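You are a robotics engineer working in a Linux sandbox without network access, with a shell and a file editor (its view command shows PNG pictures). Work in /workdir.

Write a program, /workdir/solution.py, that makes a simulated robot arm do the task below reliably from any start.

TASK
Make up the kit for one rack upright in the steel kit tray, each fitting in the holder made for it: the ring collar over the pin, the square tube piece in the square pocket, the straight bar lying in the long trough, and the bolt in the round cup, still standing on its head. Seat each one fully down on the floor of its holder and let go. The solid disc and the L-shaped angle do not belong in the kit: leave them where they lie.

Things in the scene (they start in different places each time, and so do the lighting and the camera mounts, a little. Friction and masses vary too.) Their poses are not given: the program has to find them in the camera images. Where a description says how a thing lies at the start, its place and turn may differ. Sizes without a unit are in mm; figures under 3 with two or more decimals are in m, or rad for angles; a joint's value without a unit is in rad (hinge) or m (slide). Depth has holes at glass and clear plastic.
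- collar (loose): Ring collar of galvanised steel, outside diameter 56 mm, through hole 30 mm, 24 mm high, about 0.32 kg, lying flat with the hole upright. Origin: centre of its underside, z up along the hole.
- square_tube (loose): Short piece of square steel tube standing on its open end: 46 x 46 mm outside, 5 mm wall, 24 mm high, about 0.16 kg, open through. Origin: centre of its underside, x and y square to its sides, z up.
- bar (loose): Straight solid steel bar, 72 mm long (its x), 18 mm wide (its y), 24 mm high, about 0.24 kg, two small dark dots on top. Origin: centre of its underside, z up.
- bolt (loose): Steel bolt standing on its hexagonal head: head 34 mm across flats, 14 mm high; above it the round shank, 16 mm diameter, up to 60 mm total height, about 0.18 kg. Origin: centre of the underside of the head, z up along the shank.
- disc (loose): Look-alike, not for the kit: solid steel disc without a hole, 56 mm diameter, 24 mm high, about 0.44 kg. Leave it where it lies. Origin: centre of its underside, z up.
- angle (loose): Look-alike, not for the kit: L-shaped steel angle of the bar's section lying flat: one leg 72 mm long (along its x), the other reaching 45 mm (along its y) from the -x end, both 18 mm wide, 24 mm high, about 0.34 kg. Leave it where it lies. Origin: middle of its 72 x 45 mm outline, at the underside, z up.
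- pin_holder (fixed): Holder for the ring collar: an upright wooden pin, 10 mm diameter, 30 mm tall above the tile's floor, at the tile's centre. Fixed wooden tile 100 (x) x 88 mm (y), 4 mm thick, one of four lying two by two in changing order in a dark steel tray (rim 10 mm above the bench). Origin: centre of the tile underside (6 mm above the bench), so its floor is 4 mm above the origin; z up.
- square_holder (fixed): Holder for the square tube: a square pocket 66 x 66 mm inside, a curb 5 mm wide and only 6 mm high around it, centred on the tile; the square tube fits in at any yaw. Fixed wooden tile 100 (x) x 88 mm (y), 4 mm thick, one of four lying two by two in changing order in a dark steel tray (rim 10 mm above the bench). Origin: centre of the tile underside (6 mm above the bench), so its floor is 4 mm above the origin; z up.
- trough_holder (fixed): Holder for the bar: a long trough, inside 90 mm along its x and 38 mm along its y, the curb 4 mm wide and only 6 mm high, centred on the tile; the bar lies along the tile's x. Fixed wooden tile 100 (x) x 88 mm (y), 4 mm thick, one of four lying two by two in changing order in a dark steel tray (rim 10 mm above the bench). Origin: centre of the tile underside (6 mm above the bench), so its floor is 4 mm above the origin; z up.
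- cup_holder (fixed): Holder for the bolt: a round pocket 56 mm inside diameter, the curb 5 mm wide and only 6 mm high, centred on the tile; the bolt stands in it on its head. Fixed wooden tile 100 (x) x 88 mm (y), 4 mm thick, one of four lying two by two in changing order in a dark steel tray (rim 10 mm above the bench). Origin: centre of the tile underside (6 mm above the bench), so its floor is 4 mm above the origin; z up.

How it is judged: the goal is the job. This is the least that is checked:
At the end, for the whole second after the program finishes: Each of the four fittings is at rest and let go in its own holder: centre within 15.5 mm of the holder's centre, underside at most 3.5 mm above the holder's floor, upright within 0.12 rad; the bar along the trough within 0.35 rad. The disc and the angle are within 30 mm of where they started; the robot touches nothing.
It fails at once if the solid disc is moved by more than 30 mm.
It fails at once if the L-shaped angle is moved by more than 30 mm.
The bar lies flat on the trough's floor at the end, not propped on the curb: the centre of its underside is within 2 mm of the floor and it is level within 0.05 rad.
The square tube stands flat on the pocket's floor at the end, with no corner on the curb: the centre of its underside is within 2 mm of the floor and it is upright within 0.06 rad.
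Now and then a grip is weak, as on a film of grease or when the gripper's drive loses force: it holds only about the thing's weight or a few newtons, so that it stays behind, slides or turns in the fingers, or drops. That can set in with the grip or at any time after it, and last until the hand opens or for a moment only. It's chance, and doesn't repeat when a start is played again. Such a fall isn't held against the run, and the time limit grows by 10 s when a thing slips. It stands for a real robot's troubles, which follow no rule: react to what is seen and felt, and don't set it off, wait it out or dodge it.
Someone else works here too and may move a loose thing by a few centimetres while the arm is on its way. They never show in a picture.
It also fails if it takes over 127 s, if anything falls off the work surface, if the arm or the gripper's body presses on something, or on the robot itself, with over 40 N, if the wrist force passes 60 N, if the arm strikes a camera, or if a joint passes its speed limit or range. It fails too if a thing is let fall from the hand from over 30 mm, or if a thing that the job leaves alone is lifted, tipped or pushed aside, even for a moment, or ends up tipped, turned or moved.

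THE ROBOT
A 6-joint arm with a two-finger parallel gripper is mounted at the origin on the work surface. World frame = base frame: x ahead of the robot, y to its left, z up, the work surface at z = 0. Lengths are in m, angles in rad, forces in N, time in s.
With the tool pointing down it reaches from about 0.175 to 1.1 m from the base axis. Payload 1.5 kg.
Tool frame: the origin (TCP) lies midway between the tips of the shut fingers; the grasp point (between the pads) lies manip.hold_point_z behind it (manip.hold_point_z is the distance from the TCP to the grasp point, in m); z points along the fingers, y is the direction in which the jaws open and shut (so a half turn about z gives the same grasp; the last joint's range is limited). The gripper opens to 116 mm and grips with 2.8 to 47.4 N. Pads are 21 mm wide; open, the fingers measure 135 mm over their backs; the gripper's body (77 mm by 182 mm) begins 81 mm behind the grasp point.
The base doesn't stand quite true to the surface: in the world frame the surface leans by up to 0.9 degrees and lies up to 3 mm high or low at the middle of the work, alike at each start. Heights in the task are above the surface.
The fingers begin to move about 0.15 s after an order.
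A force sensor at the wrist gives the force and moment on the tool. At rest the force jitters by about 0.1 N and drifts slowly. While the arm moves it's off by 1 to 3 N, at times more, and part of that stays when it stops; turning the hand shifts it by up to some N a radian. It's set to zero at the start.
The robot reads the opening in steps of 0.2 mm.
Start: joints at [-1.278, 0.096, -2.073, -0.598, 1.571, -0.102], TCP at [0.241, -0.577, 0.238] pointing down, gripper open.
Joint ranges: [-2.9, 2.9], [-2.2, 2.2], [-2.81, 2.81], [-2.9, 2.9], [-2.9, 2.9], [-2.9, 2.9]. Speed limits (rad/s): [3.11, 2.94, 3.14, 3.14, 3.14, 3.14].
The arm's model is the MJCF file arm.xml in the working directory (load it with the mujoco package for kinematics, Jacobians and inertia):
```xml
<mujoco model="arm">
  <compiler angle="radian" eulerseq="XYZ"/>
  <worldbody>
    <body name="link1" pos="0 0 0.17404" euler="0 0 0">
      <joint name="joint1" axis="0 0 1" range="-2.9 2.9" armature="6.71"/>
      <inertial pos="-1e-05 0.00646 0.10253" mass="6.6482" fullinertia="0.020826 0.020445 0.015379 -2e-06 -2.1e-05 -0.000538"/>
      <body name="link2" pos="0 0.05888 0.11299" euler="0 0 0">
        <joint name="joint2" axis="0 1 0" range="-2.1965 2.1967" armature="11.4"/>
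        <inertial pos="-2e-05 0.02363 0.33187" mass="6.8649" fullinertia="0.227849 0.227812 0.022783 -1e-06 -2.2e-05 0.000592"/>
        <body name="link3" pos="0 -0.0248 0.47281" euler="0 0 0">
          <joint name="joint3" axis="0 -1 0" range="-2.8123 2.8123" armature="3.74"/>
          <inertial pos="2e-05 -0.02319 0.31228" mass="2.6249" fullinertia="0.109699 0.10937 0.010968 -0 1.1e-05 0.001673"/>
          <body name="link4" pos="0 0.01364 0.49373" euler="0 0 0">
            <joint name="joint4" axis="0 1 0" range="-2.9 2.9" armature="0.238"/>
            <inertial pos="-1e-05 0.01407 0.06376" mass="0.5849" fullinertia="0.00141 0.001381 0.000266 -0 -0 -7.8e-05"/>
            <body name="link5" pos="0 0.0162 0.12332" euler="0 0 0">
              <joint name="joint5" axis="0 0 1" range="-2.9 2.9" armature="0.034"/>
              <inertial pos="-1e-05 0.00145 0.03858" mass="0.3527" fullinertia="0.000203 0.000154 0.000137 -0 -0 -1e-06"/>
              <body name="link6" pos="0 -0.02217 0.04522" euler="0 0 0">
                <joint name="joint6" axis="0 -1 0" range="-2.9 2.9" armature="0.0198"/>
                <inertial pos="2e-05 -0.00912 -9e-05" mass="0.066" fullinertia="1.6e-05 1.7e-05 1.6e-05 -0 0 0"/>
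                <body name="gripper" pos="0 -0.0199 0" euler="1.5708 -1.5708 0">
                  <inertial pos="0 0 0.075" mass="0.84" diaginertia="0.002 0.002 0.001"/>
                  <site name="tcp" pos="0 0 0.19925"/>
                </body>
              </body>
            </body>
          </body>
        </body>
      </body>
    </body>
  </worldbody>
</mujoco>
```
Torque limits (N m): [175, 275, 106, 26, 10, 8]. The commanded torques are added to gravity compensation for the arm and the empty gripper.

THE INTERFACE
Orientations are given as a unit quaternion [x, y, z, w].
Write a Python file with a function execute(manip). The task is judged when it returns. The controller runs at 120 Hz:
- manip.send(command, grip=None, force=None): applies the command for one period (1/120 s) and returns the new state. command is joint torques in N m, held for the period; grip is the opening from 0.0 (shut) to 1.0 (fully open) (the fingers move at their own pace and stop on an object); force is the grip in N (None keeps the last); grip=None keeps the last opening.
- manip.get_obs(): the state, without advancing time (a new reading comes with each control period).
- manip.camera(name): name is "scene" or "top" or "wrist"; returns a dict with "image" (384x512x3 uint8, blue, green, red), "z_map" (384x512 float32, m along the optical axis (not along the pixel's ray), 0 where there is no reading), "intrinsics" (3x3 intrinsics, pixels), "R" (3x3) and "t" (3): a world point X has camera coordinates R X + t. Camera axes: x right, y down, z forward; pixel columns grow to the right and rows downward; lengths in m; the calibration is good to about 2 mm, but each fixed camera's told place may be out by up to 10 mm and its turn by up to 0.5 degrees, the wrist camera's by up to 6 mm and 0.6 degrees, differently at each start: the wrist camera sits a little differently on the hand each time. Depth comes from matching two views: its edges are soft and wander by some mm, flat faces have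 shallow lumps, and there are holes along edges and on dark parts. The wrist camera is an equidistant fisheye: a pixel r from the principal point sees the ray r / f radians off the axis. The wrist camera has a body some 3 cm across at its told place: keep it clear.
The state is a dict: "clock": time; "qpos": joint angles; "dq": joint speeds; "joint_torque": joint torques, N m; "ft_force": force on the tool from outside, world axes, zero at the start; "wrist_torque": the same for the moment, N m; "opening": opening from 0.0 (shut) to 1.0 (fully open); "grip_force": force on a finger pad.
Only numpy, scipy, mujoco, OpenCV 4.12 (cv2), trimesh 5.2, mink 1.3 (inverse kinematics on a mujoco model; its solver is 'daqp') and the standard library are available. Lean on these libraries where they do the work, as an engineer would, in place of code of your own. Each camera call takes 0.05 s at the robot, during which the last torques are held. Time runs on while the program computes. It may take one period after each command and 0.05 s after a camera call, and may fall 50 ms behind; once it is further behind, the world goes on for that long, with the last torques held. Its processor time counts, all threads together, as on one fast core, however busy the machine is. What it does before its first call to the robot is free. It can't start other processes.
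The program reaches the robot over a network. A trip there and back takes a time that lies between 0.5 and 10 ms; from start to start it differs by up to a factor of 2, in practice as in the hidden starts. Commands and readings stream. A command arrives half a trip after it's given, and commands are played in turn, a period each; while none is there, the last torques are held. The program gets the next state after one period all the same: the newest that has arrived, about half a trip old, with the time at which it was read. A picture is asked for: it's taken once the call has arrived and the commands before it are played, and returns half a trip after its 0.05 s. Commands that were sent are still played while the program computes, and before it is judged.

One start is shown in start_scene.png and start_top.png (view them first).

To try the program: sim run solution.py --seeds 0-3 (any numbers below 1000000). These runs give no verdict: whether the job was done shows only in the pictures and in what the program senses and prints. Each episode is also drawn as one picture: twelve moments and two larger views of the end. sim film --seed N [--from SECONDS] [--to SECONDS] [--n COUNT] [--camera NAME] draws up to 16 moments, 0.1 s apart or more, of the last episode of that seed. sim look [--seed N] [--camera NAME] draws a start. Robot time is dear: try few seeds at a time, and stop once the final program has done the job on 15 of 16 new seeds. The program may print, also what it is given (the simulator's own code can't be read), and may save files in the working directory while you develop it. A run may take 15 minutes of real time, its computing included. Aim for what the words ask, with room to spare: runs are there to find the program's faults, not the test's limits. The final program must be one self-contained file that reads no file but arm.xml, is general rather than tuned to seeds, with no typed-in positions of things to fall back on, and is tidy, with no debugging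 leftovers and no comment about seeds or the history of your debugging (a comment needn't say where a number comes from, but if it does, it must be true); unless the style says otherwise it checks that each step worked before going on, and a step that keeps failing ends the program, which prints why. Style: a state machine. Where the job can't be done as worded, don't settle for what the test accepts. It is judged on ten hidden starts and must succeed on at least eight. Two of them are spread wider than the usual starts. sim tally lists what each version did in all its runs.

View /workdir/start_scene.png

View /workdir/start_top.png

```bash
cd /workdir; ls -la; sim --help; sim run --help; sim look --help; sim film --help; nproc; python -V
```

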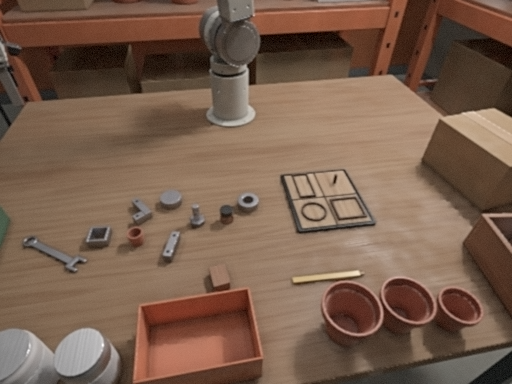

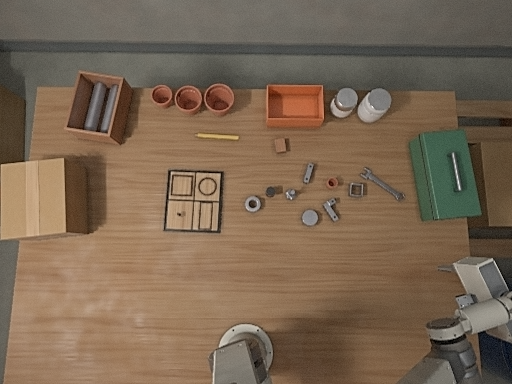

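```text
total 576
drwxr-xr-x  3 agent agent   4096 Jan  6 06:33 .
drwxr-xr-x 23 root  root    4096 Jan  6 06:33 ..
-rw-r--r--  1 agent agent   2090 Jan  1  1970 arm.xml
drwxr-xr-x  2 agent agent   4096 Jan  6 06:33 pics
-rw-r--r--  1 agent agent 280464 Jan  1  1970 start_scene.png
-rw-r--r--  1 agent agent 286738 Jan  1  1970 start_top.png
usage: sim [-h] {run,look,film,tally} ...

positional arguments:
  {run,look,film,tally}

options:
  -h, --help            show this help message and exit
usage: sim run [-h] [--seeds SEEDS] [--film] program

positional arguments:
  program

options:
  -h, --help     show this help message and exit
  --seeds SEEDS
  --film
usage: sim look [-h] [--seed SEED] [--camera CAMERA]

options:
  -h, --help       show this help message and exit
  --seed SEED
  --camera CAMERA
usage: sim film [-h] [--seed SEED] [--from START] [--to STOP] [--n N]
                [--camera CAMERA]

options:
  -h, --help       show this help message and exit
  --seed SEED
  --from START
  --to STOP
  --n N
  --camera CAMERA
4
Python 3.13.15
```

```bash
cd /workdir; for s in 1 2 3 4 5 6; do sim look --seed $s --camera top; done; sim look --seed 1 --camera wrist; sim look --seed 1; ls pics; python -c "import matplotlib, PIL" ; pip list 2>/dev/null
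```

```text
picture: /workdir/pics/look_1.png
picture: /workdir/pics/look_2.png
picture: /workdir/pics/look_3.png
picture: /workdir/pics/look_4.png
picture: /workdir/pics/look_5.png
picture: /workdir/pics/look_6.png
picture: /workdir/pics/look_7.png
picture: /workdir/pics/look_8.png
look_1.png
look_2.png
look_3.png
look_4.png
look_5.png
look_6.png
look_7.png
look_8.png
Traceback (most recent call last):
  File "<string>", line 1, in <module>
    import matplotlib, PIL
ModuleNotFoundError: No module named 'matplotlib'
```

```bash
cd /workdir; python -c "
import cv2,numpy as np
im=[cv2.imread(f'pics/look_{i}.png') for i in range(1,9)]
print([i.shape for i in im])
cv2.imwrite('pics/m.png',np.vstack([np.hstack(im[i:i+3]) for i in (0,3)]))
cv2.imwrite('pics/m2.png',np.hstack(im[6:]))
"
```

View /workdir/pics/m.png

View /workdir/pics/m2.png

```text
[(384, 512, 3), (384, 512, 3), (384, 512, 3), (384, 512, 3), (384, 512, 3), (384, 512, 3), (384, 512, 3), (384, 512, 3)]
```

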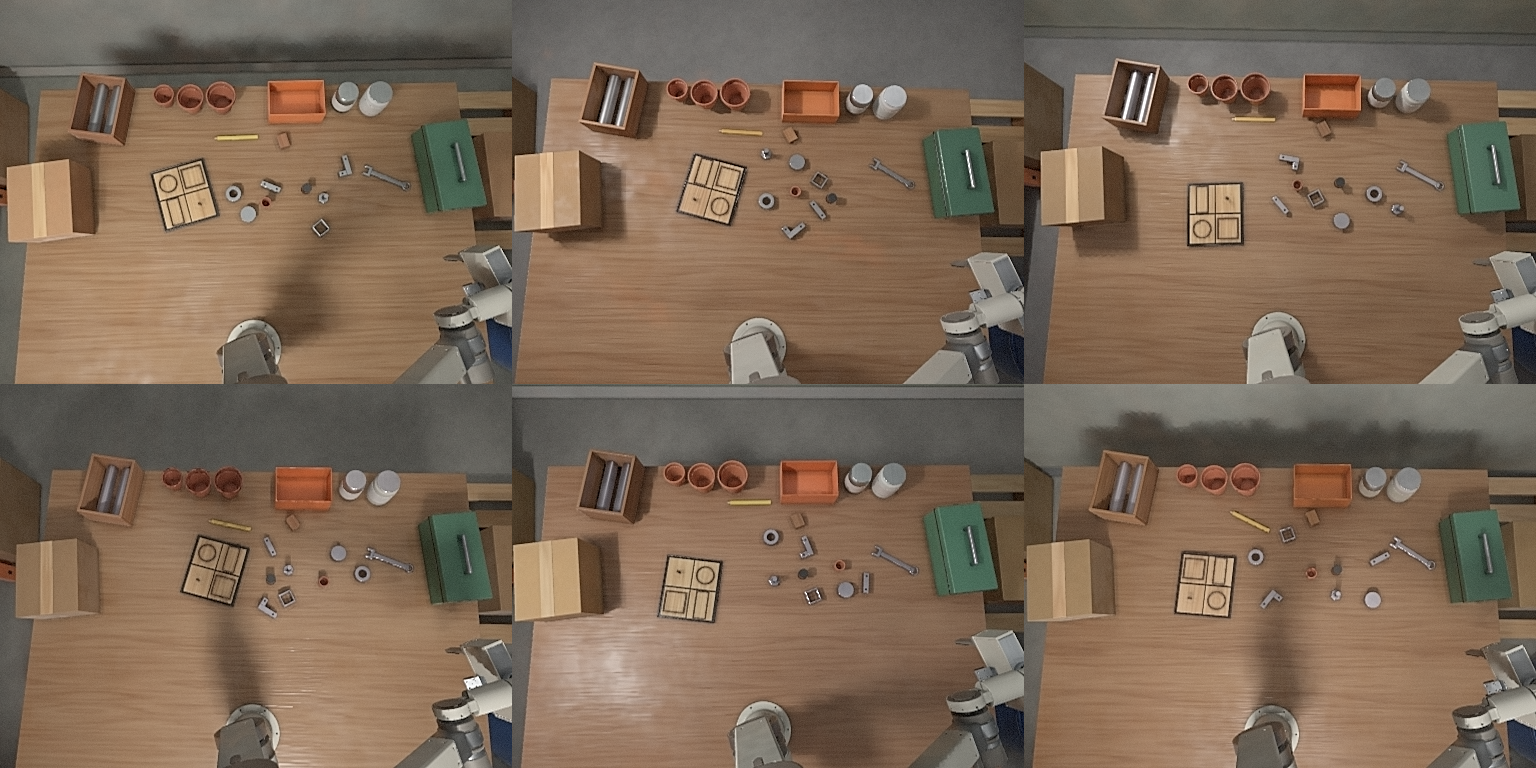

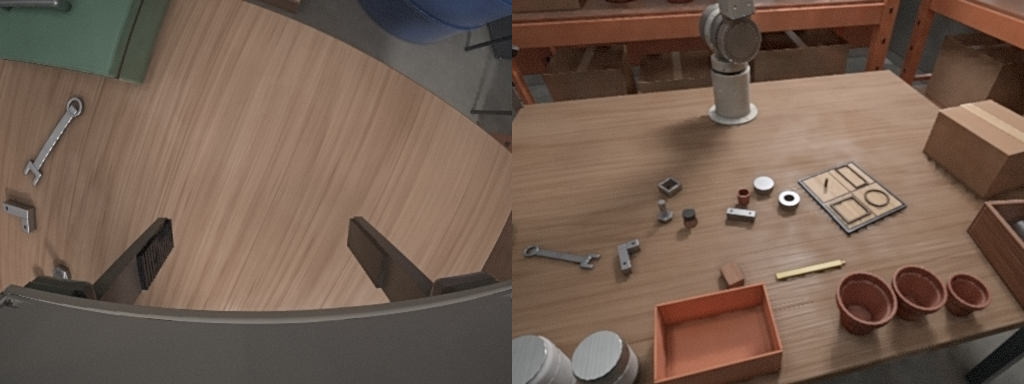

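```bash
cd /workdir; mkdir -p data; cat > probe.py <<'E'
import numpy as np, mujoco, pickle, time
from scipy.spatial.transform import Rotation as Rot
DT=1/120
m=mujoco.MjModel.from_xml_path('arm.xml'); m.opt.gravity[:]=0; d=mujoco.MjData(m)
def fk(q):
    d.qpos[:]=q; mujoco.mj_kinematics(m,d); mujoco.mj_comPos(m,d)
    J=np.zeros((6,6)); mujoco.mj_jacSite(m,d,J[:3],J[3:],0)
    return d.site_xpos[0].copy(), d.site_xmat[0].reshape(3,3).copy(), J
def ik(p,R,q):
    q=q.copy()
    for i in range(100):
        pp,RR,J=fk(q); e=np.r_[p-pp,Rot.from_matrix(R@RR.T).as_rotvec()]
        if np.linalg.norm(e)<1e-6: break
        s=np.linalg.solve(J,e); q+=s*min(1,.3/abs(s).max())
    return q
def down(y): return Rot.from_euler('z',y).as_matrix()@np.diag([1,-1,-1.])
def execute(manip):
    o=manip.get_obs(); print(o, manip.hold_point_z, [a for a in dir(manip) if a[0]!='_'])
    q0=np.array(o['qpos']); print(fk(q0)[:2])
    log=[]; shots=[]; S=dict(o=o,I=np.zeros(6),q=q0)
    def step(q,v,a,grip=None):
        o=S['o']; d.qpos[:]=o['qpos']; d.qvel[:]=o['dq']; mujoco.mj_forward(m,d)
        M=np.zeros((6,6)); mujoco.mj_fullM(m,d,M) if False else None
        e=q-o['qpos']; ed=v-o['dq']; w=25
        S['I']+=e*DT
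        acc=a+w*w*e+2*.9*w*ed+w*w*5*S['I']; t=np.zeros(6); mujoco.mj_mulM(m,d,t,acc)
        t+=d.qfrc_bias
        S['o']=manip.send(t,grip=grip); n=S['o']
        log.append(np.r_[n['clock'],q,v,a,n['qpos'],n['dq'],t,n['ft_force'],n['opening'],n['grip_force'],n['joint_torque']])
    def move(q1,T):
        q0=S['q']; n=int(T/DT)
        for i in range(1,n+1):
            s=i/n; D=q1-q0
            step(q0+D*(10*s**3-15*s**4+6*s**5),D*(30*s**2-60*s**3+30*s**4)/T,D*(60*s-180*s*s+120*s**3)/T/T)
        S['q']=q1; hold(.5)
    def hold(T,g=None):
        for i in range(int(T/DT)): step(S['q'],np.zeros(6),np.zeros(6),g)
    def shot(n):
        c=manip.camera(n); c=dict(c); c['name']=n; c['q']=np.array(S['o']['qpos']); shots.append(c); hold(.1)
    hold(.2)
    for n in ('top','top','scene','wrist'): shot(n)
    R0=fk(q0)[1]; y0=np.arctan2(R0[1,0],R0[0,0]); print('yaw',y0)
    yw=np.round(y0/np.pi+0.3)*np.pi
    for p,y in [((.5,-.25,.2),0),((.5,-.1,.2),0),((.5,-.1,.12),0),((.5,-.1,.12),1.5),((.5,.2,.2),0),((.5,.2,.1),0),((.5,.2,.1),-1.5)]:
        q=ik(np.array(p),down(yw+y),S['q']); print(q.round(2))
        move(q,2.0 if abs(q-S['q']).max()>.6 else 1.2); shot('wrist')
    hold(1.5,0.); shot('wrist'); hold(1.5,1.)
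    t=time.process_time()
    while time.process_time()-t<.7: pass
    hold(.5)
    pickle.dump((np.array(log),shots),open(f'data/p{int(time.time()*10)}.pkl','wb'))
E
time sim run probe.py --seeds 1-2; ls data
```

```text
seed 1: ran (22.49 s, 0.45 s of it while the program computed)
  peaks (forces smoothed over 0.04 s; joint_speed as a share of its limit): {'wrist_N': 0.63, 'joint_speed': 0.63}
  printed:
    {'clock': 0.0, 'qpos': array([-1.27750337,  0.09601874, -2.07382638, -0.59747072,  1.57079787,
           -0.10249688]), 'dq': array([-1.31989077e-04,  1.37672403e-04, -6.06840302e-04, -3.26585476e-05,
            7.61450581e-04,  5.85962813e-04]), 'joint_torque': array([  0.23535193, -20.42180152,  16.40907153,  -2.41986288,
             0.05891339,   0.05352746]), 'ft_force': array([0., 0., 0.]), 'wrist_torque': array([0.00654558, 0.00436347, 0.00246645]), 'grip_force': 0.0, 'opening': 1.000792966729874} 0.0115 ['Unreachable', 'camera', 'get_obs', 'hold_point_z', 'send']
    (array([ 0.24079743, -0.57623673,  0.23768326]), array([[ 3.85533339e-01, -9.22693796e-01, -4.51365763e-04],
           [-9.22692571e-01, -3.85533567e-01,  1.51254483e-03],
           [-1.56963239e-03, -1.66664624e-04, -9.99998754e-01]]))
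    yaw -1.1750100356957849
    [-0.58  0.02 -2.25 -0.7   1.57 -0.58]
    [-0.32 -0.09 -2.35 -0.7   1.57 -0.32]
    [-0.32  0.09 -2.41 -0.93  1.57 -0.32]
    [-0.32  0.09 -2.41 -0.93  1.57 -1.82]
    [ 0.26 -0.02 -2.3  -0.7   1.57  0.26]
    [ 0.26  0.19 -2.36 -0.98  1.57  0.26]
    [ 0.26  0.19 -2.36 -0.98  1.57  1.76]
seed 2: ran (22.52 s, 0.47 s of it while the program computed)
  peaks (forces smoothed over 0.04 s; joint_speed as a share of its limit): {'wrist_N': 0.63, 'joint_speed': 0.63}; upsets: ['collar was moved 19 mm at 5.8 s']
  printed:
    {'clock': 0.0, 'qpos': array([-1.27749524,  0.09601894, -2.07382249, -0.59746527,  1.57079129,
           -0.10249203]), 'dq': array([-0.00021919, -0.00029894,  0.00043502,  0.00024876,  0.00042261,
           -0.00053841]), 'joint_torque': array([ 2.23118383e-01, -2.04723668e+01,  1.63784382e+01, -2.42952547e+00,
            7.28973276e-04, -4.12132617e-02]), 'ft_force': array([0., 0., 0.]), 'wrist_torque': array([-0.00010048,  0.00095093,  0.00071709]), 'grip_force': 0.0, 'opening': 1.000792966729874} 0.0115 ['Unreachable', 'camera', 'get_obs', 'hold_point_z', 'send']
    (array([ 0.2408008 , -0.57623589,  0.23768445]), array([[ 3.85536371e-01, -9.22692526e-01, -4.58187239e-04],
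           [-9.22691300e-01, -3.85536610e-01,  1.51233642e-03],
           [-1.57206946e-03, -1.60295314e-04, -9.99998751e-01]]))
    yaw -1.175006748081718
    [-0.58  0.02 -2.25 -0.7   1.57 -0.58]
    [-0.32 -0.09 -2.35 -0.7   1.57 -0.32]
    [-0.32  0.09 -2.41 -0.93  1.57 -0.32]
    [-0.32  0.09 -2.41 -0.93  1.57 -1.82]
    [ 0.26 -0.02 -2.3  -0.7   1.57  0.26]
    [ 0.26  0.19 -2.36 -0.98  1.57  0.26]
    [ 0.26  0.19 -2.36 -0.98  1.57  1.76]
seed 1 drawn, picture: /workdir/pics/film_2_1.png
seed 2 drawn, picture: /workdir/pics/film_2_2.png
2 run
p17992172957.pkl
p17992172962.pkl

real	0m26.603s
user	0m0.034s
sys	0m0.015s
```

```bash
cd /workdir; cat > an.py <<'E'
import pickle,glob,numpy as np,cv2
np.set_printoptions(precision=4,suppress=True,linewidth=200)
from probe import fk
for k,f in enumerate(sorted(glob.glob('data/p*.pkl'))):
    L,S=pickle.load(open(f,'rb'))
    t=L[:,0];e=L[:,1:7]-L[:,19:25]
    for i in range(0,len(L),40):
        if k==0:print(f'{t[i]:.2f}',e[i]*1000,L[i,31:37].round(2),L[i,37:42].round(2))
    print(np.unique(np.diff(t).round(4),return_counts=True))
    for c in S:
        p,R,_=fk(c['q'])
        C=-c['R'].T@c['t']
        print(c['name'],list(c.keys()) if c is S[0] else '',c['intrinsics'].ravel()[[0,4,2,5]],C, R.T@(C-p) if c['name']=='wrist' else '')
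        if c is S[-1] or c is S[-2]: print(R.T@c['R'].T)
    ims=[]
    for c in S:
        z=c['z_map'];lo,hi=np.percentile(z[z>0],[2,98])
        zz=cv2.applyColorMap(np.clip((z-lo)/(hi-lo)*255,0,255).astype(np.uint8),cv2.COLORMAP_TURBO);zz[z==0]=0
        ims.append(np.vstack([c['image'],zz]))
    cv2.imwrite(f'pics/a{k}.png',np.vstack([np.hstack([ims[i] for i in r]) for r in ((0,4,5,6),(8,9,10,11))]))
E
python an.py
```

View /workdir/pics/a0.png

View /workdir/pics/film_2_1.png

```text
0.01 [-0.0022  0.0087  0.0005 -0.0048  0.0069  0.0093] [ 0.04 -0.1   0.14 -0.01 -0.   -0.  ] [ 0.05 -0.01 -0.09  1.    0.  ]
0.47 [ 0.0109  0.0093 -0.0022 -0.0006  0.0056  0.0086] [-0.07  0.17 -0.03 -0.   -0.    0.  ] [-0.01  0.09  0.08  1.    0.  ]
0.93 [ 0.3445 -0.0379 -0.0888 -0.0496  0.0074 -0.2193] [ 9.6  -1.64 -1.41 -0.02  0.08 -0.02] [-0.05  0.05  0.04  1.    0.  ]
1.26 [ -1.7576  -0.5016  -0.7071  -6.325    0.0378 -25.6199] [ 19.61 -16.03  -9.11  -2.11   0.15  -0.62] [-0.35  0.36 -0.08  1.    0.  ]
1.59 [-4.5142  0.4757  1.0702 -0.2844  0.0161 -1.8824] [ 18.96 -16.62  -9.31  -1.72   0.14  -0.63] [-0.9   1.47 -0.97  1.    0.  ]
1.93 [-5.3113  0.5877  1.3575  0.7725 -0.0296  3.3732] [ 12.94 -15.3   -8.35  -1.76   0.09  -0.62] [1.48 0.35 0.49 1.   0.  ]
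2.26 [-3.8835  0.4259  1.0242  0.6422 -0.0317  4.1948] [  6.36 -13.5   -7.14  -1.74   0.04  -0.57] [ 1.83  1.76 -0.14  1.    0.  ]
2.59 [-1.3402  0.1353  0.3915  0.3037 -0.0297  3.5886] [  4.38 -13.31  -6.61  -1.72   0.03  -0.5 ] [ 0.48  1.63 -0.16  1.    0.  ]
2.92 [-0.1937  0.019   0.0757  0.1096 -0.0077  2.2418] [  9.27 -14.03  -7.41  -1.7    0.06  -0.46] [ 0.09  0.76 -0.11  1.    0.  ]
3.26 [-0.202   0.0245  0.0812  0.1072 -0.0071  2.2399] [  7.92 -13.76  -7.01  -1.68   0.05  -0.41] [ 0.21  0.74 -0.09  1.    0.  ]
3.65 [-0.1344  0.1433  0.0518  0.1738  0.0192  5.7295] [ 16.9  -19.96  -9.23  -1.58   0.12  -0.23] [ 0.13  0.09 -0.6   1.    0.  ]
3.98 [-2.827   1.2174  1.1681  1.5132 -0.0014 36.1253] [ 16.23 -18.89  -9.39  -1.04   0.11   0.68] [-0.26  0.78 -0.38  1.    0.  ]
4.32 [-2.5538  1.0734  1.173   3.7539 -0.0313 -2.3176] [  5.73 -11.23  -6.73   0.09   0.03   0.57] [ 0.91  0.73 -0.22  1.    0.  ]
4.65 [-0.2872  0.0644  0.3249  4.6653 -0.0153 -4.555 ] [  6.96 -12.61  -6.6    1.45   0.04   0.48] [0.28 0.51 0.24 1.   0.  ]
4.98 [-0.1559  0.0082  0.2789  0.8688 -0.0081 -4.285 ] [  9.25 -14.46  -6.32   1.69   0.06   0.39] [0.04 0.15 0.25 1.   0.  ]
5.38 [-0.1557  0.0052  0.2648  0.0136 -0.0119 -4.2972] [  7.91 -13.7   -5.1    1.68   0.05   0.3 ] [0.23 0.46 0.12 1.   0.  ]
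5.71 [ -0.1571  -0.014   -0.1044 -11.3778  -0.0136  -4.2934] [ 5.98 24.96 -8.85 -2.1   0.04  0.2 ] [-0.09  0.43 -0.56  1.    0.  ]
6.04 [-0.1569 -2.118   0.6441  1.9951 -0.0088 -4.2961] [ 4.69 14.19 -7.48 -1.85  0.03  0.11] [0.48 0.18 0.43 1.   0.  ]
6.38 [-0.1503 -0.761   0.2904  1.3978 -0.0081 -4.2975] [ 3.73  6.26 -6.01 -1.65  0.02  0.02] [-0.21  0.8  -0.32  1.    0.  ]
6.71 [-0.1605 -0.0834  0.0556  0.5127 -0.0061 -4.3023] [ 2.51 14.87 -7.29 -1.65  0.01 -0.07] [0.43 0.69 0.1  1.   0.  ]
7.04 [-0.1629 -0.0805  0.0475  0.5128 -0.0129 -4.3005] [ 1.37 13.71 -6.92 -1.51  0.   -0.17] [0.47 0.69 0.06 1.   0.  ]
7.44 [ -0.1638  -0.0809   0.0537   0.5085  -0.009  -17.7784] [ 0.16 12.5  -6.9  -1.37 -0.   -0.67] [0.33 0.73 0.21 1.   0.  ]
7.78 [-0.1576 -0.0768  0.0562  0.5208 -0.009  -3.8245] [-1.02 11.87 -6.56 -1.24 -0.01 -0.82] [0.22 0.41 0.66 1.   0.  ]
8.11 [-0.1633 -0.0895  0.0608  0.5107 -0.004   5.0534] [-2.19 10.74 -6.39 -1.09 -0.02 -0.94] [0.14 1.08 0.35 1.   0.  ]
8.44 [-0.1628 -0.0763  0.0517  0.5155 -0.0126 11.3063] [-3.44  9.82 -6.12 -0.98 -0.03 -0.87] [-0.23  1.03 -0.24  1.    0.  ]
8.78 [-0.161  -0.0851  0.0663  0.5156 -0.0061 13.2474] [-4.66  8.67 -5.95 -0.84 -0.04 -0.66] [-0.03  1.05 -0.04  1.    0.  ]
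9.11 [-0.1644 -0.0815  0.0606  0.5056  0.0016  8.9992] [-5.62  8.15 -5.68 -0.7  -0.05 -0.48] [-0.19  0.67  0.05  1.    0.  ]
9.44 [-0.1614 -0.0756  0.0609  0.5069 -0.0025  7.1635] [-7.02  6.62 -5.32 -0.58 -0.06 -0.35] [-0.26  0.76  0.13  1.    0.  ]
9.83 [-0.1566 -0.0857  0.059   0.506  -0.0119  7.1727] [-8.39  5.83 -5.04 -0.44 -0.07 -0.19] [-0.15  0.78  0.16  1.    0.  ]
10.17 [ 1.4796 -1.516   2.4715  5.3256  0.0104 37.9179] [ 16.46 -18.5   10.24   0.9    0.1    0.74] [-0.6   0.91  0.42  1.    0.  ]
10.50 [-2.9202  0.4525 -0.058   1.6382  0.0108  4.8385] [ 17.9  -17.2    8.26   1.83   0.11   1.01] [ 0.81  0.37 -0.6   1.    0.  ]
10.83 [-4.3837  0.8825 -0.8649 -1.6407 -0.0047 -9.2905] [ 15.15 -16.54   7.8    1.86   0.1    1.12] [-1.35  2.4   0.58  1.    0.  ]
11.17 [ -3.9411   0.7786  -0.7873  -1.5844  -0.021  -16.916 ] [  8.99 -13.44   7.36   1.79   0.05   0.97] [ 0.04  0.89 -0.    1.    0.  ]
11.50 [ -2.0008   0.3906  -0.4267  -0.9121  -0.0247 -17.918 ] [  4.98 -12.18   6.69   1.72   0.02   0.66] [-0.    0.78 -0.14  1.    0.  ]
11.83 [ -0.243    0.0264  -0.0598  -0.1945  -0.0063 -10.5041] [  8.18 -13.89   7.19   1.7    0.05   0.47] [0.12 0.52 0.05 1.   0.  ]
12.17 [-0.168   0.0148 -0.041  -0.1577 -0.0136 -9.996 ] [  8.39 -14.56   7.35   1.68   0.05   0.25] [ 0.15  0.3  -0.11  1.    0.  ]
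12.56 [ -0.1628   0.0181  -0.0456  -0.1642  -0.0014 -10.0075] [  7.23 -13.06   7.08   1.62   0.04   0.03] [ 0.28  0.35 -0.12  1.    0.  ]
12.89 [ -0.1772  -0.5084  -2.6989 -12.1661  -0.0052 -10.0079] [ 5.4  27.27 -9.54 -2.12  0.03 -0.18] [0.82 0.55 0.45 1.   0.  ]
13.22 [ -0.1712  -2.5799   0.5774   2.4359  -0.0123 -10.0144] [ 4.34 14.79 -7.38 -1.89  0.02 -0.4 ] [1.31 0.59 0.24 1.   0.  ]
13.56 [-0.1699 -0.909   0.322   1.6217 -0.0065 -9.2994] [ 3.35  5.37 -5.89 -1.64  0.01 -0.58] [0.28 0.43 0.04 1.   0.  ]
13.89 [-0.1622 -0.1121  0.0697  0.6298 -0.0039  1.9407] [ 1.73 15.04 -7.07 -1.64 -0.   -0.48] [ 0.39  0.78 -0.16  1.    0.  ]
14.22 [-0.1787 -0.1     0.0596  0.627  -0.0028  1.9354] [ 0.6  13.62 -6.86 -1.47 -0.01 -0.43] [ 0.36  0.83 -0.13  1.    0.  ]
14.62 [-0.161  -0.1086  0.0587  0.6301 -0.0091 16.3563] [-0.82 11.96 -6.55 -1.31 -0.02  0.07] [ 0.34  0.81 -0.14  1.    0.  ]
14.96 [-0.1671 -0.1062  0.0648  0.6244 -0.0003 22.1492] [-2.24 11.05 -6.43 -1.14 -0.03  0.85] [ 0.06 -0.05 -0.12  1.    0.  ]
15.29 [-0.1736 -0.1078  0.0636  0.6245 -0.0034 -5.7607] [-3.37  9.67 -6.26 -0.98 -0.04  0.94] [-0.31  0.72 -0.25  1.    0.  ]
15.62 [ -0.1688  -0.1063   0.0615   0.6251   0.0103 -11.5447] [-4.86  8.11 -5.79 -0.82 -0.05  0.87] [-0.51  0.21 -0.07  1.    0.  ]
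15.96 [ -0.1735  -0.1106   0.0599   0.6222  -0.0003 -13.2212] [-6.25  6.53 -5.52 -0.66 -0.06  0.66] [-0.03 -0.07  0.46  1.    0.  ]
16.29 [-0.1719 -0.1008  0.0674  0.6297  0.0063 -9.0098] [-7.61  5.51 -5.24 -0.5  -0.07  0.48] [-0.04  0.28  0.21  1.    0.  ]
16.62 [-0.1666 -0.1071  0.0725  0.6235  0.0103 -7.1969] [-8.84  4.   -4.96 -0.32 -0.08  0.35] [-0.07  0.15  0.08  1.    0.  ]
17.02 [-0.1736 -0.1045  0.0651  0.6268  0.0016 -7.1929] [-9.96  2.46 -4.68 -0.17 -0.08  0.19] [-0.1   0.14  0.09  1.    0.  ]
17.35 [-0.17   -0.1097  0.0628  0.6244  0.0104 -7.1891] [-11.33   1.2   -4.3   -0.    -0.09   0.04] [-0.12  0.15  0.02  0.91  0.  ]
17.68 [ 0.3017 -0.1065  0.0662  0.6271 -0.0031 -7.1928] [-9.26  0.11 -4.02  0.15 -0.08 -0.12] [-0.24  0.24  0.06  0.54  0.  ]
18.02 [ 0.3024 -0.1057  0.0589  0.617   0.0047 -7.1882] [-6.95 -1.36 -3.86  0.33 -0.06 -0.28] [-0.14  0.26  0.14  0.16  0.  ]
18.35 [ 0.2992 -0.1033  0.0648  0.6277  0.0036 -7.1889] [-4.44 -3.29 -3.55  0.49 -0.05 -0.43] [-0.02  0.22  0.15  0.    0.  ]
18.74 [ 0.2984 -0.1009  0.0694  0.6261 -0.0016 -7.2076] [-1.85 -4.28 -3.46  0.66 -0.03 -0.59] [-0.15  0.31  0.16  0.    0.  ]
19.07 [ 0.3008 -0.1015  0.0617  0.6334  0.0014  2.9292] [ 0.14 -6.02 -3.04  0.82 -0.01 -0.47] [ 0.07 -0.15  0.26  0.16  0.  ]
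19.41 [ 0.3053 -0.102   0.0587  0.6281 -0.0025  2.9249] [ 2.78 -7.65 -2.93  0.99  0.01 -0.41] [ 0.05 -0.04  0.27  0.54  0.  ]
19.74 [ 0.2994 -0.1107  0.0574  0.6179  0.0012  2.9363] [ 5.23 -9.1  -2.58  1.15  0.02 -0.34] [-0.07 -0.2   0.32  0.92  0.  ]
20.07 [ 0.3016 -0.1108  0.0661  0.6219  0.005   2.9339] [  7.62 -10.91  -2.38   1.31   0.04  -0.28] [-0.05 -0.21  0.25  1.    0.  ]
20.86 [ 0.2985 -0.1044  0.0787  0.6306  0.0089  2.9289] [ 10.2  -12.08  -2.17   1.48   0.06  -0.22] [-0.02 -0.26  0.19  1.    0.  ]
(array([0.0083, 0.0084, 0.0666, 0.0667, 0.075 , 0.4584]), array([1591,  795,    3,    5,    4,    1]))
top ['image', 'z_map', 'intrinsics', 'R', 't', 'name', 'q'] [331.6359 331.6359 256.3018 193.8643] [ 0.3419 -0.0097  1.1861] 
top  [331.6359 331.6359 256.3018 193.8643] [ 0.3419 -0.0097  1.1861] 
scene  [325.4936 325.4936 250.856  194.3487] [ 1.1303 -0.1543  0.6015] 
wrist  [297.3186 297.3186 255.5195 189.0919] [ 0.2747 -0.6375  0.4169] [ 0.0693 -0.0077 -0.1794]
wrist  [297.3186 297.3186 255.5195 189.0919] [ 0.5693 -0.242   0.3793] [ 0.0693 -0.0077 -0.1794]
wrist  [297.3186 297.3186 255.5195 189.0919] [ 0.5693 -0.0925  0.3792] [ 0.0693 -0.0077 -0.1794]
wrist  [297.3186 297.3186 255.5195 189.0919] [ 0.5694 -0.0925  0.2994] [ 0.0693 -0.0077 -0.1794]
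wrist  [297.3186 297.3186 255.5195 189.0919] [ 0.4967 -0.0303  0.2994] [ 0.0693 -0.0077 -0.1793]
wrist  [297.3186 297.3186 255.5195 189.0919] [0.5693 0.2071 0.3794] [ 0.0693 -0.0077 -0.1794]
wrist  [297.3186 297.3186 255.5195 189.0919] [0.5693 0.208  0.2794] [ 0.0693 -0.0077 -0.1794]
wrist  [297.3186 297.3186 255.5195 189.0919] [0.5121 0.1314 0.2794] [ 0.0693 -0.0077 -0.1794]
[[-0.0002 -0.9726 -0.2326]
 [ 1.      0.0002 -0.0015]
 [ 0.0015 -0.2326  0.9726]]
wrist  [297.3186 297.3186 255.5195 189.0919] [0.5122 0.1312 0.2794] [ 0.0693 -0.0077 -0.1794]
[[-0.0002 -0.9726 -0.2326]
 [ 1.      0.0002 -0.0015]
 [ 0.0015 -0.2326  0.9726]]
(array([0.0083, 0.0084, 0.0666, 0.0667, 0.075 , 0.475 ]), array([1592,  794,    1,    6,    5,    1]))
top ['image', 'z_map', 'intrinsics', 'R', 't', 'name', 'q'] [331.6359 331.6359 256.3018 193.8643] [0.3569 0.0054 1.1957] 
top  [331.6359 331.6359 256.3018 193.8643] [0.3569 0.0054 1.1957] 
scene  [325.4936 325.4936 250.856  194.3487] [ 1.144  -0.1247  0.6254] 
wrist  [297.3186 297.3186 255.5195 189.0919] [ 0.2747 -0.6375  0.4169] [ 0.0693 -0.0077 -0.1794]
wrist  [297.3186 297.3186 255.5195 189.0919] [ 0.5693 -0.242   0.3794] [ 0.0693 -0.0077 -0.1794]
wrist  [297.3186 297.3186 255.5195 189.0919] [ 0.5693 -0.0924  0.3792] [ 0.0693 -0.0077 -0.1794]
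wrist  [297.3186 297.3186 255.5195 189.0919] [ 0.5694 -0.0925  0.2994] [ 0.0693 -0.0077 -0.1794]
wrist  [297.3186 297.3186 255.5195 189.0919] [ 0.4967 -0.0303  0.2994] [ 0.0693 -0.0077 -0.1794]
wrist  [297.3186 297.3186 255.5195 189.0919] [0.5693 0.2071 0.3794] [ 0.0693 -0.0077 -0.1794]
wrist  [297.3186 297.3186 255.5195 189.0919] [0.5693 0.2079 0.2794] [ 0.0693 -0.0077 -0.1794]
wrist  [297.3186 297.3186 255.5195 189.0919] [0.5121 0.1314 0.2794] [ 0.0693 -0.0077 -0.1794]
[[-0.0002 -0.9726 -0.2326]
 [ 1.      0.0001 -0.0014]
 [ 0.0014 -0.2326  0.9726]]
wrist  [297.3186 297.3186 255.5195 189.0919] [0.5122 0.1312 0.2794] [ 0.0693 -0.0077 -0.1794]
[[-0.0002 -0.9726 -0.2326]
 [ 1.      0.0001 -0.0015]
 [ 0.0014 -0.2326  0.9726]]
```

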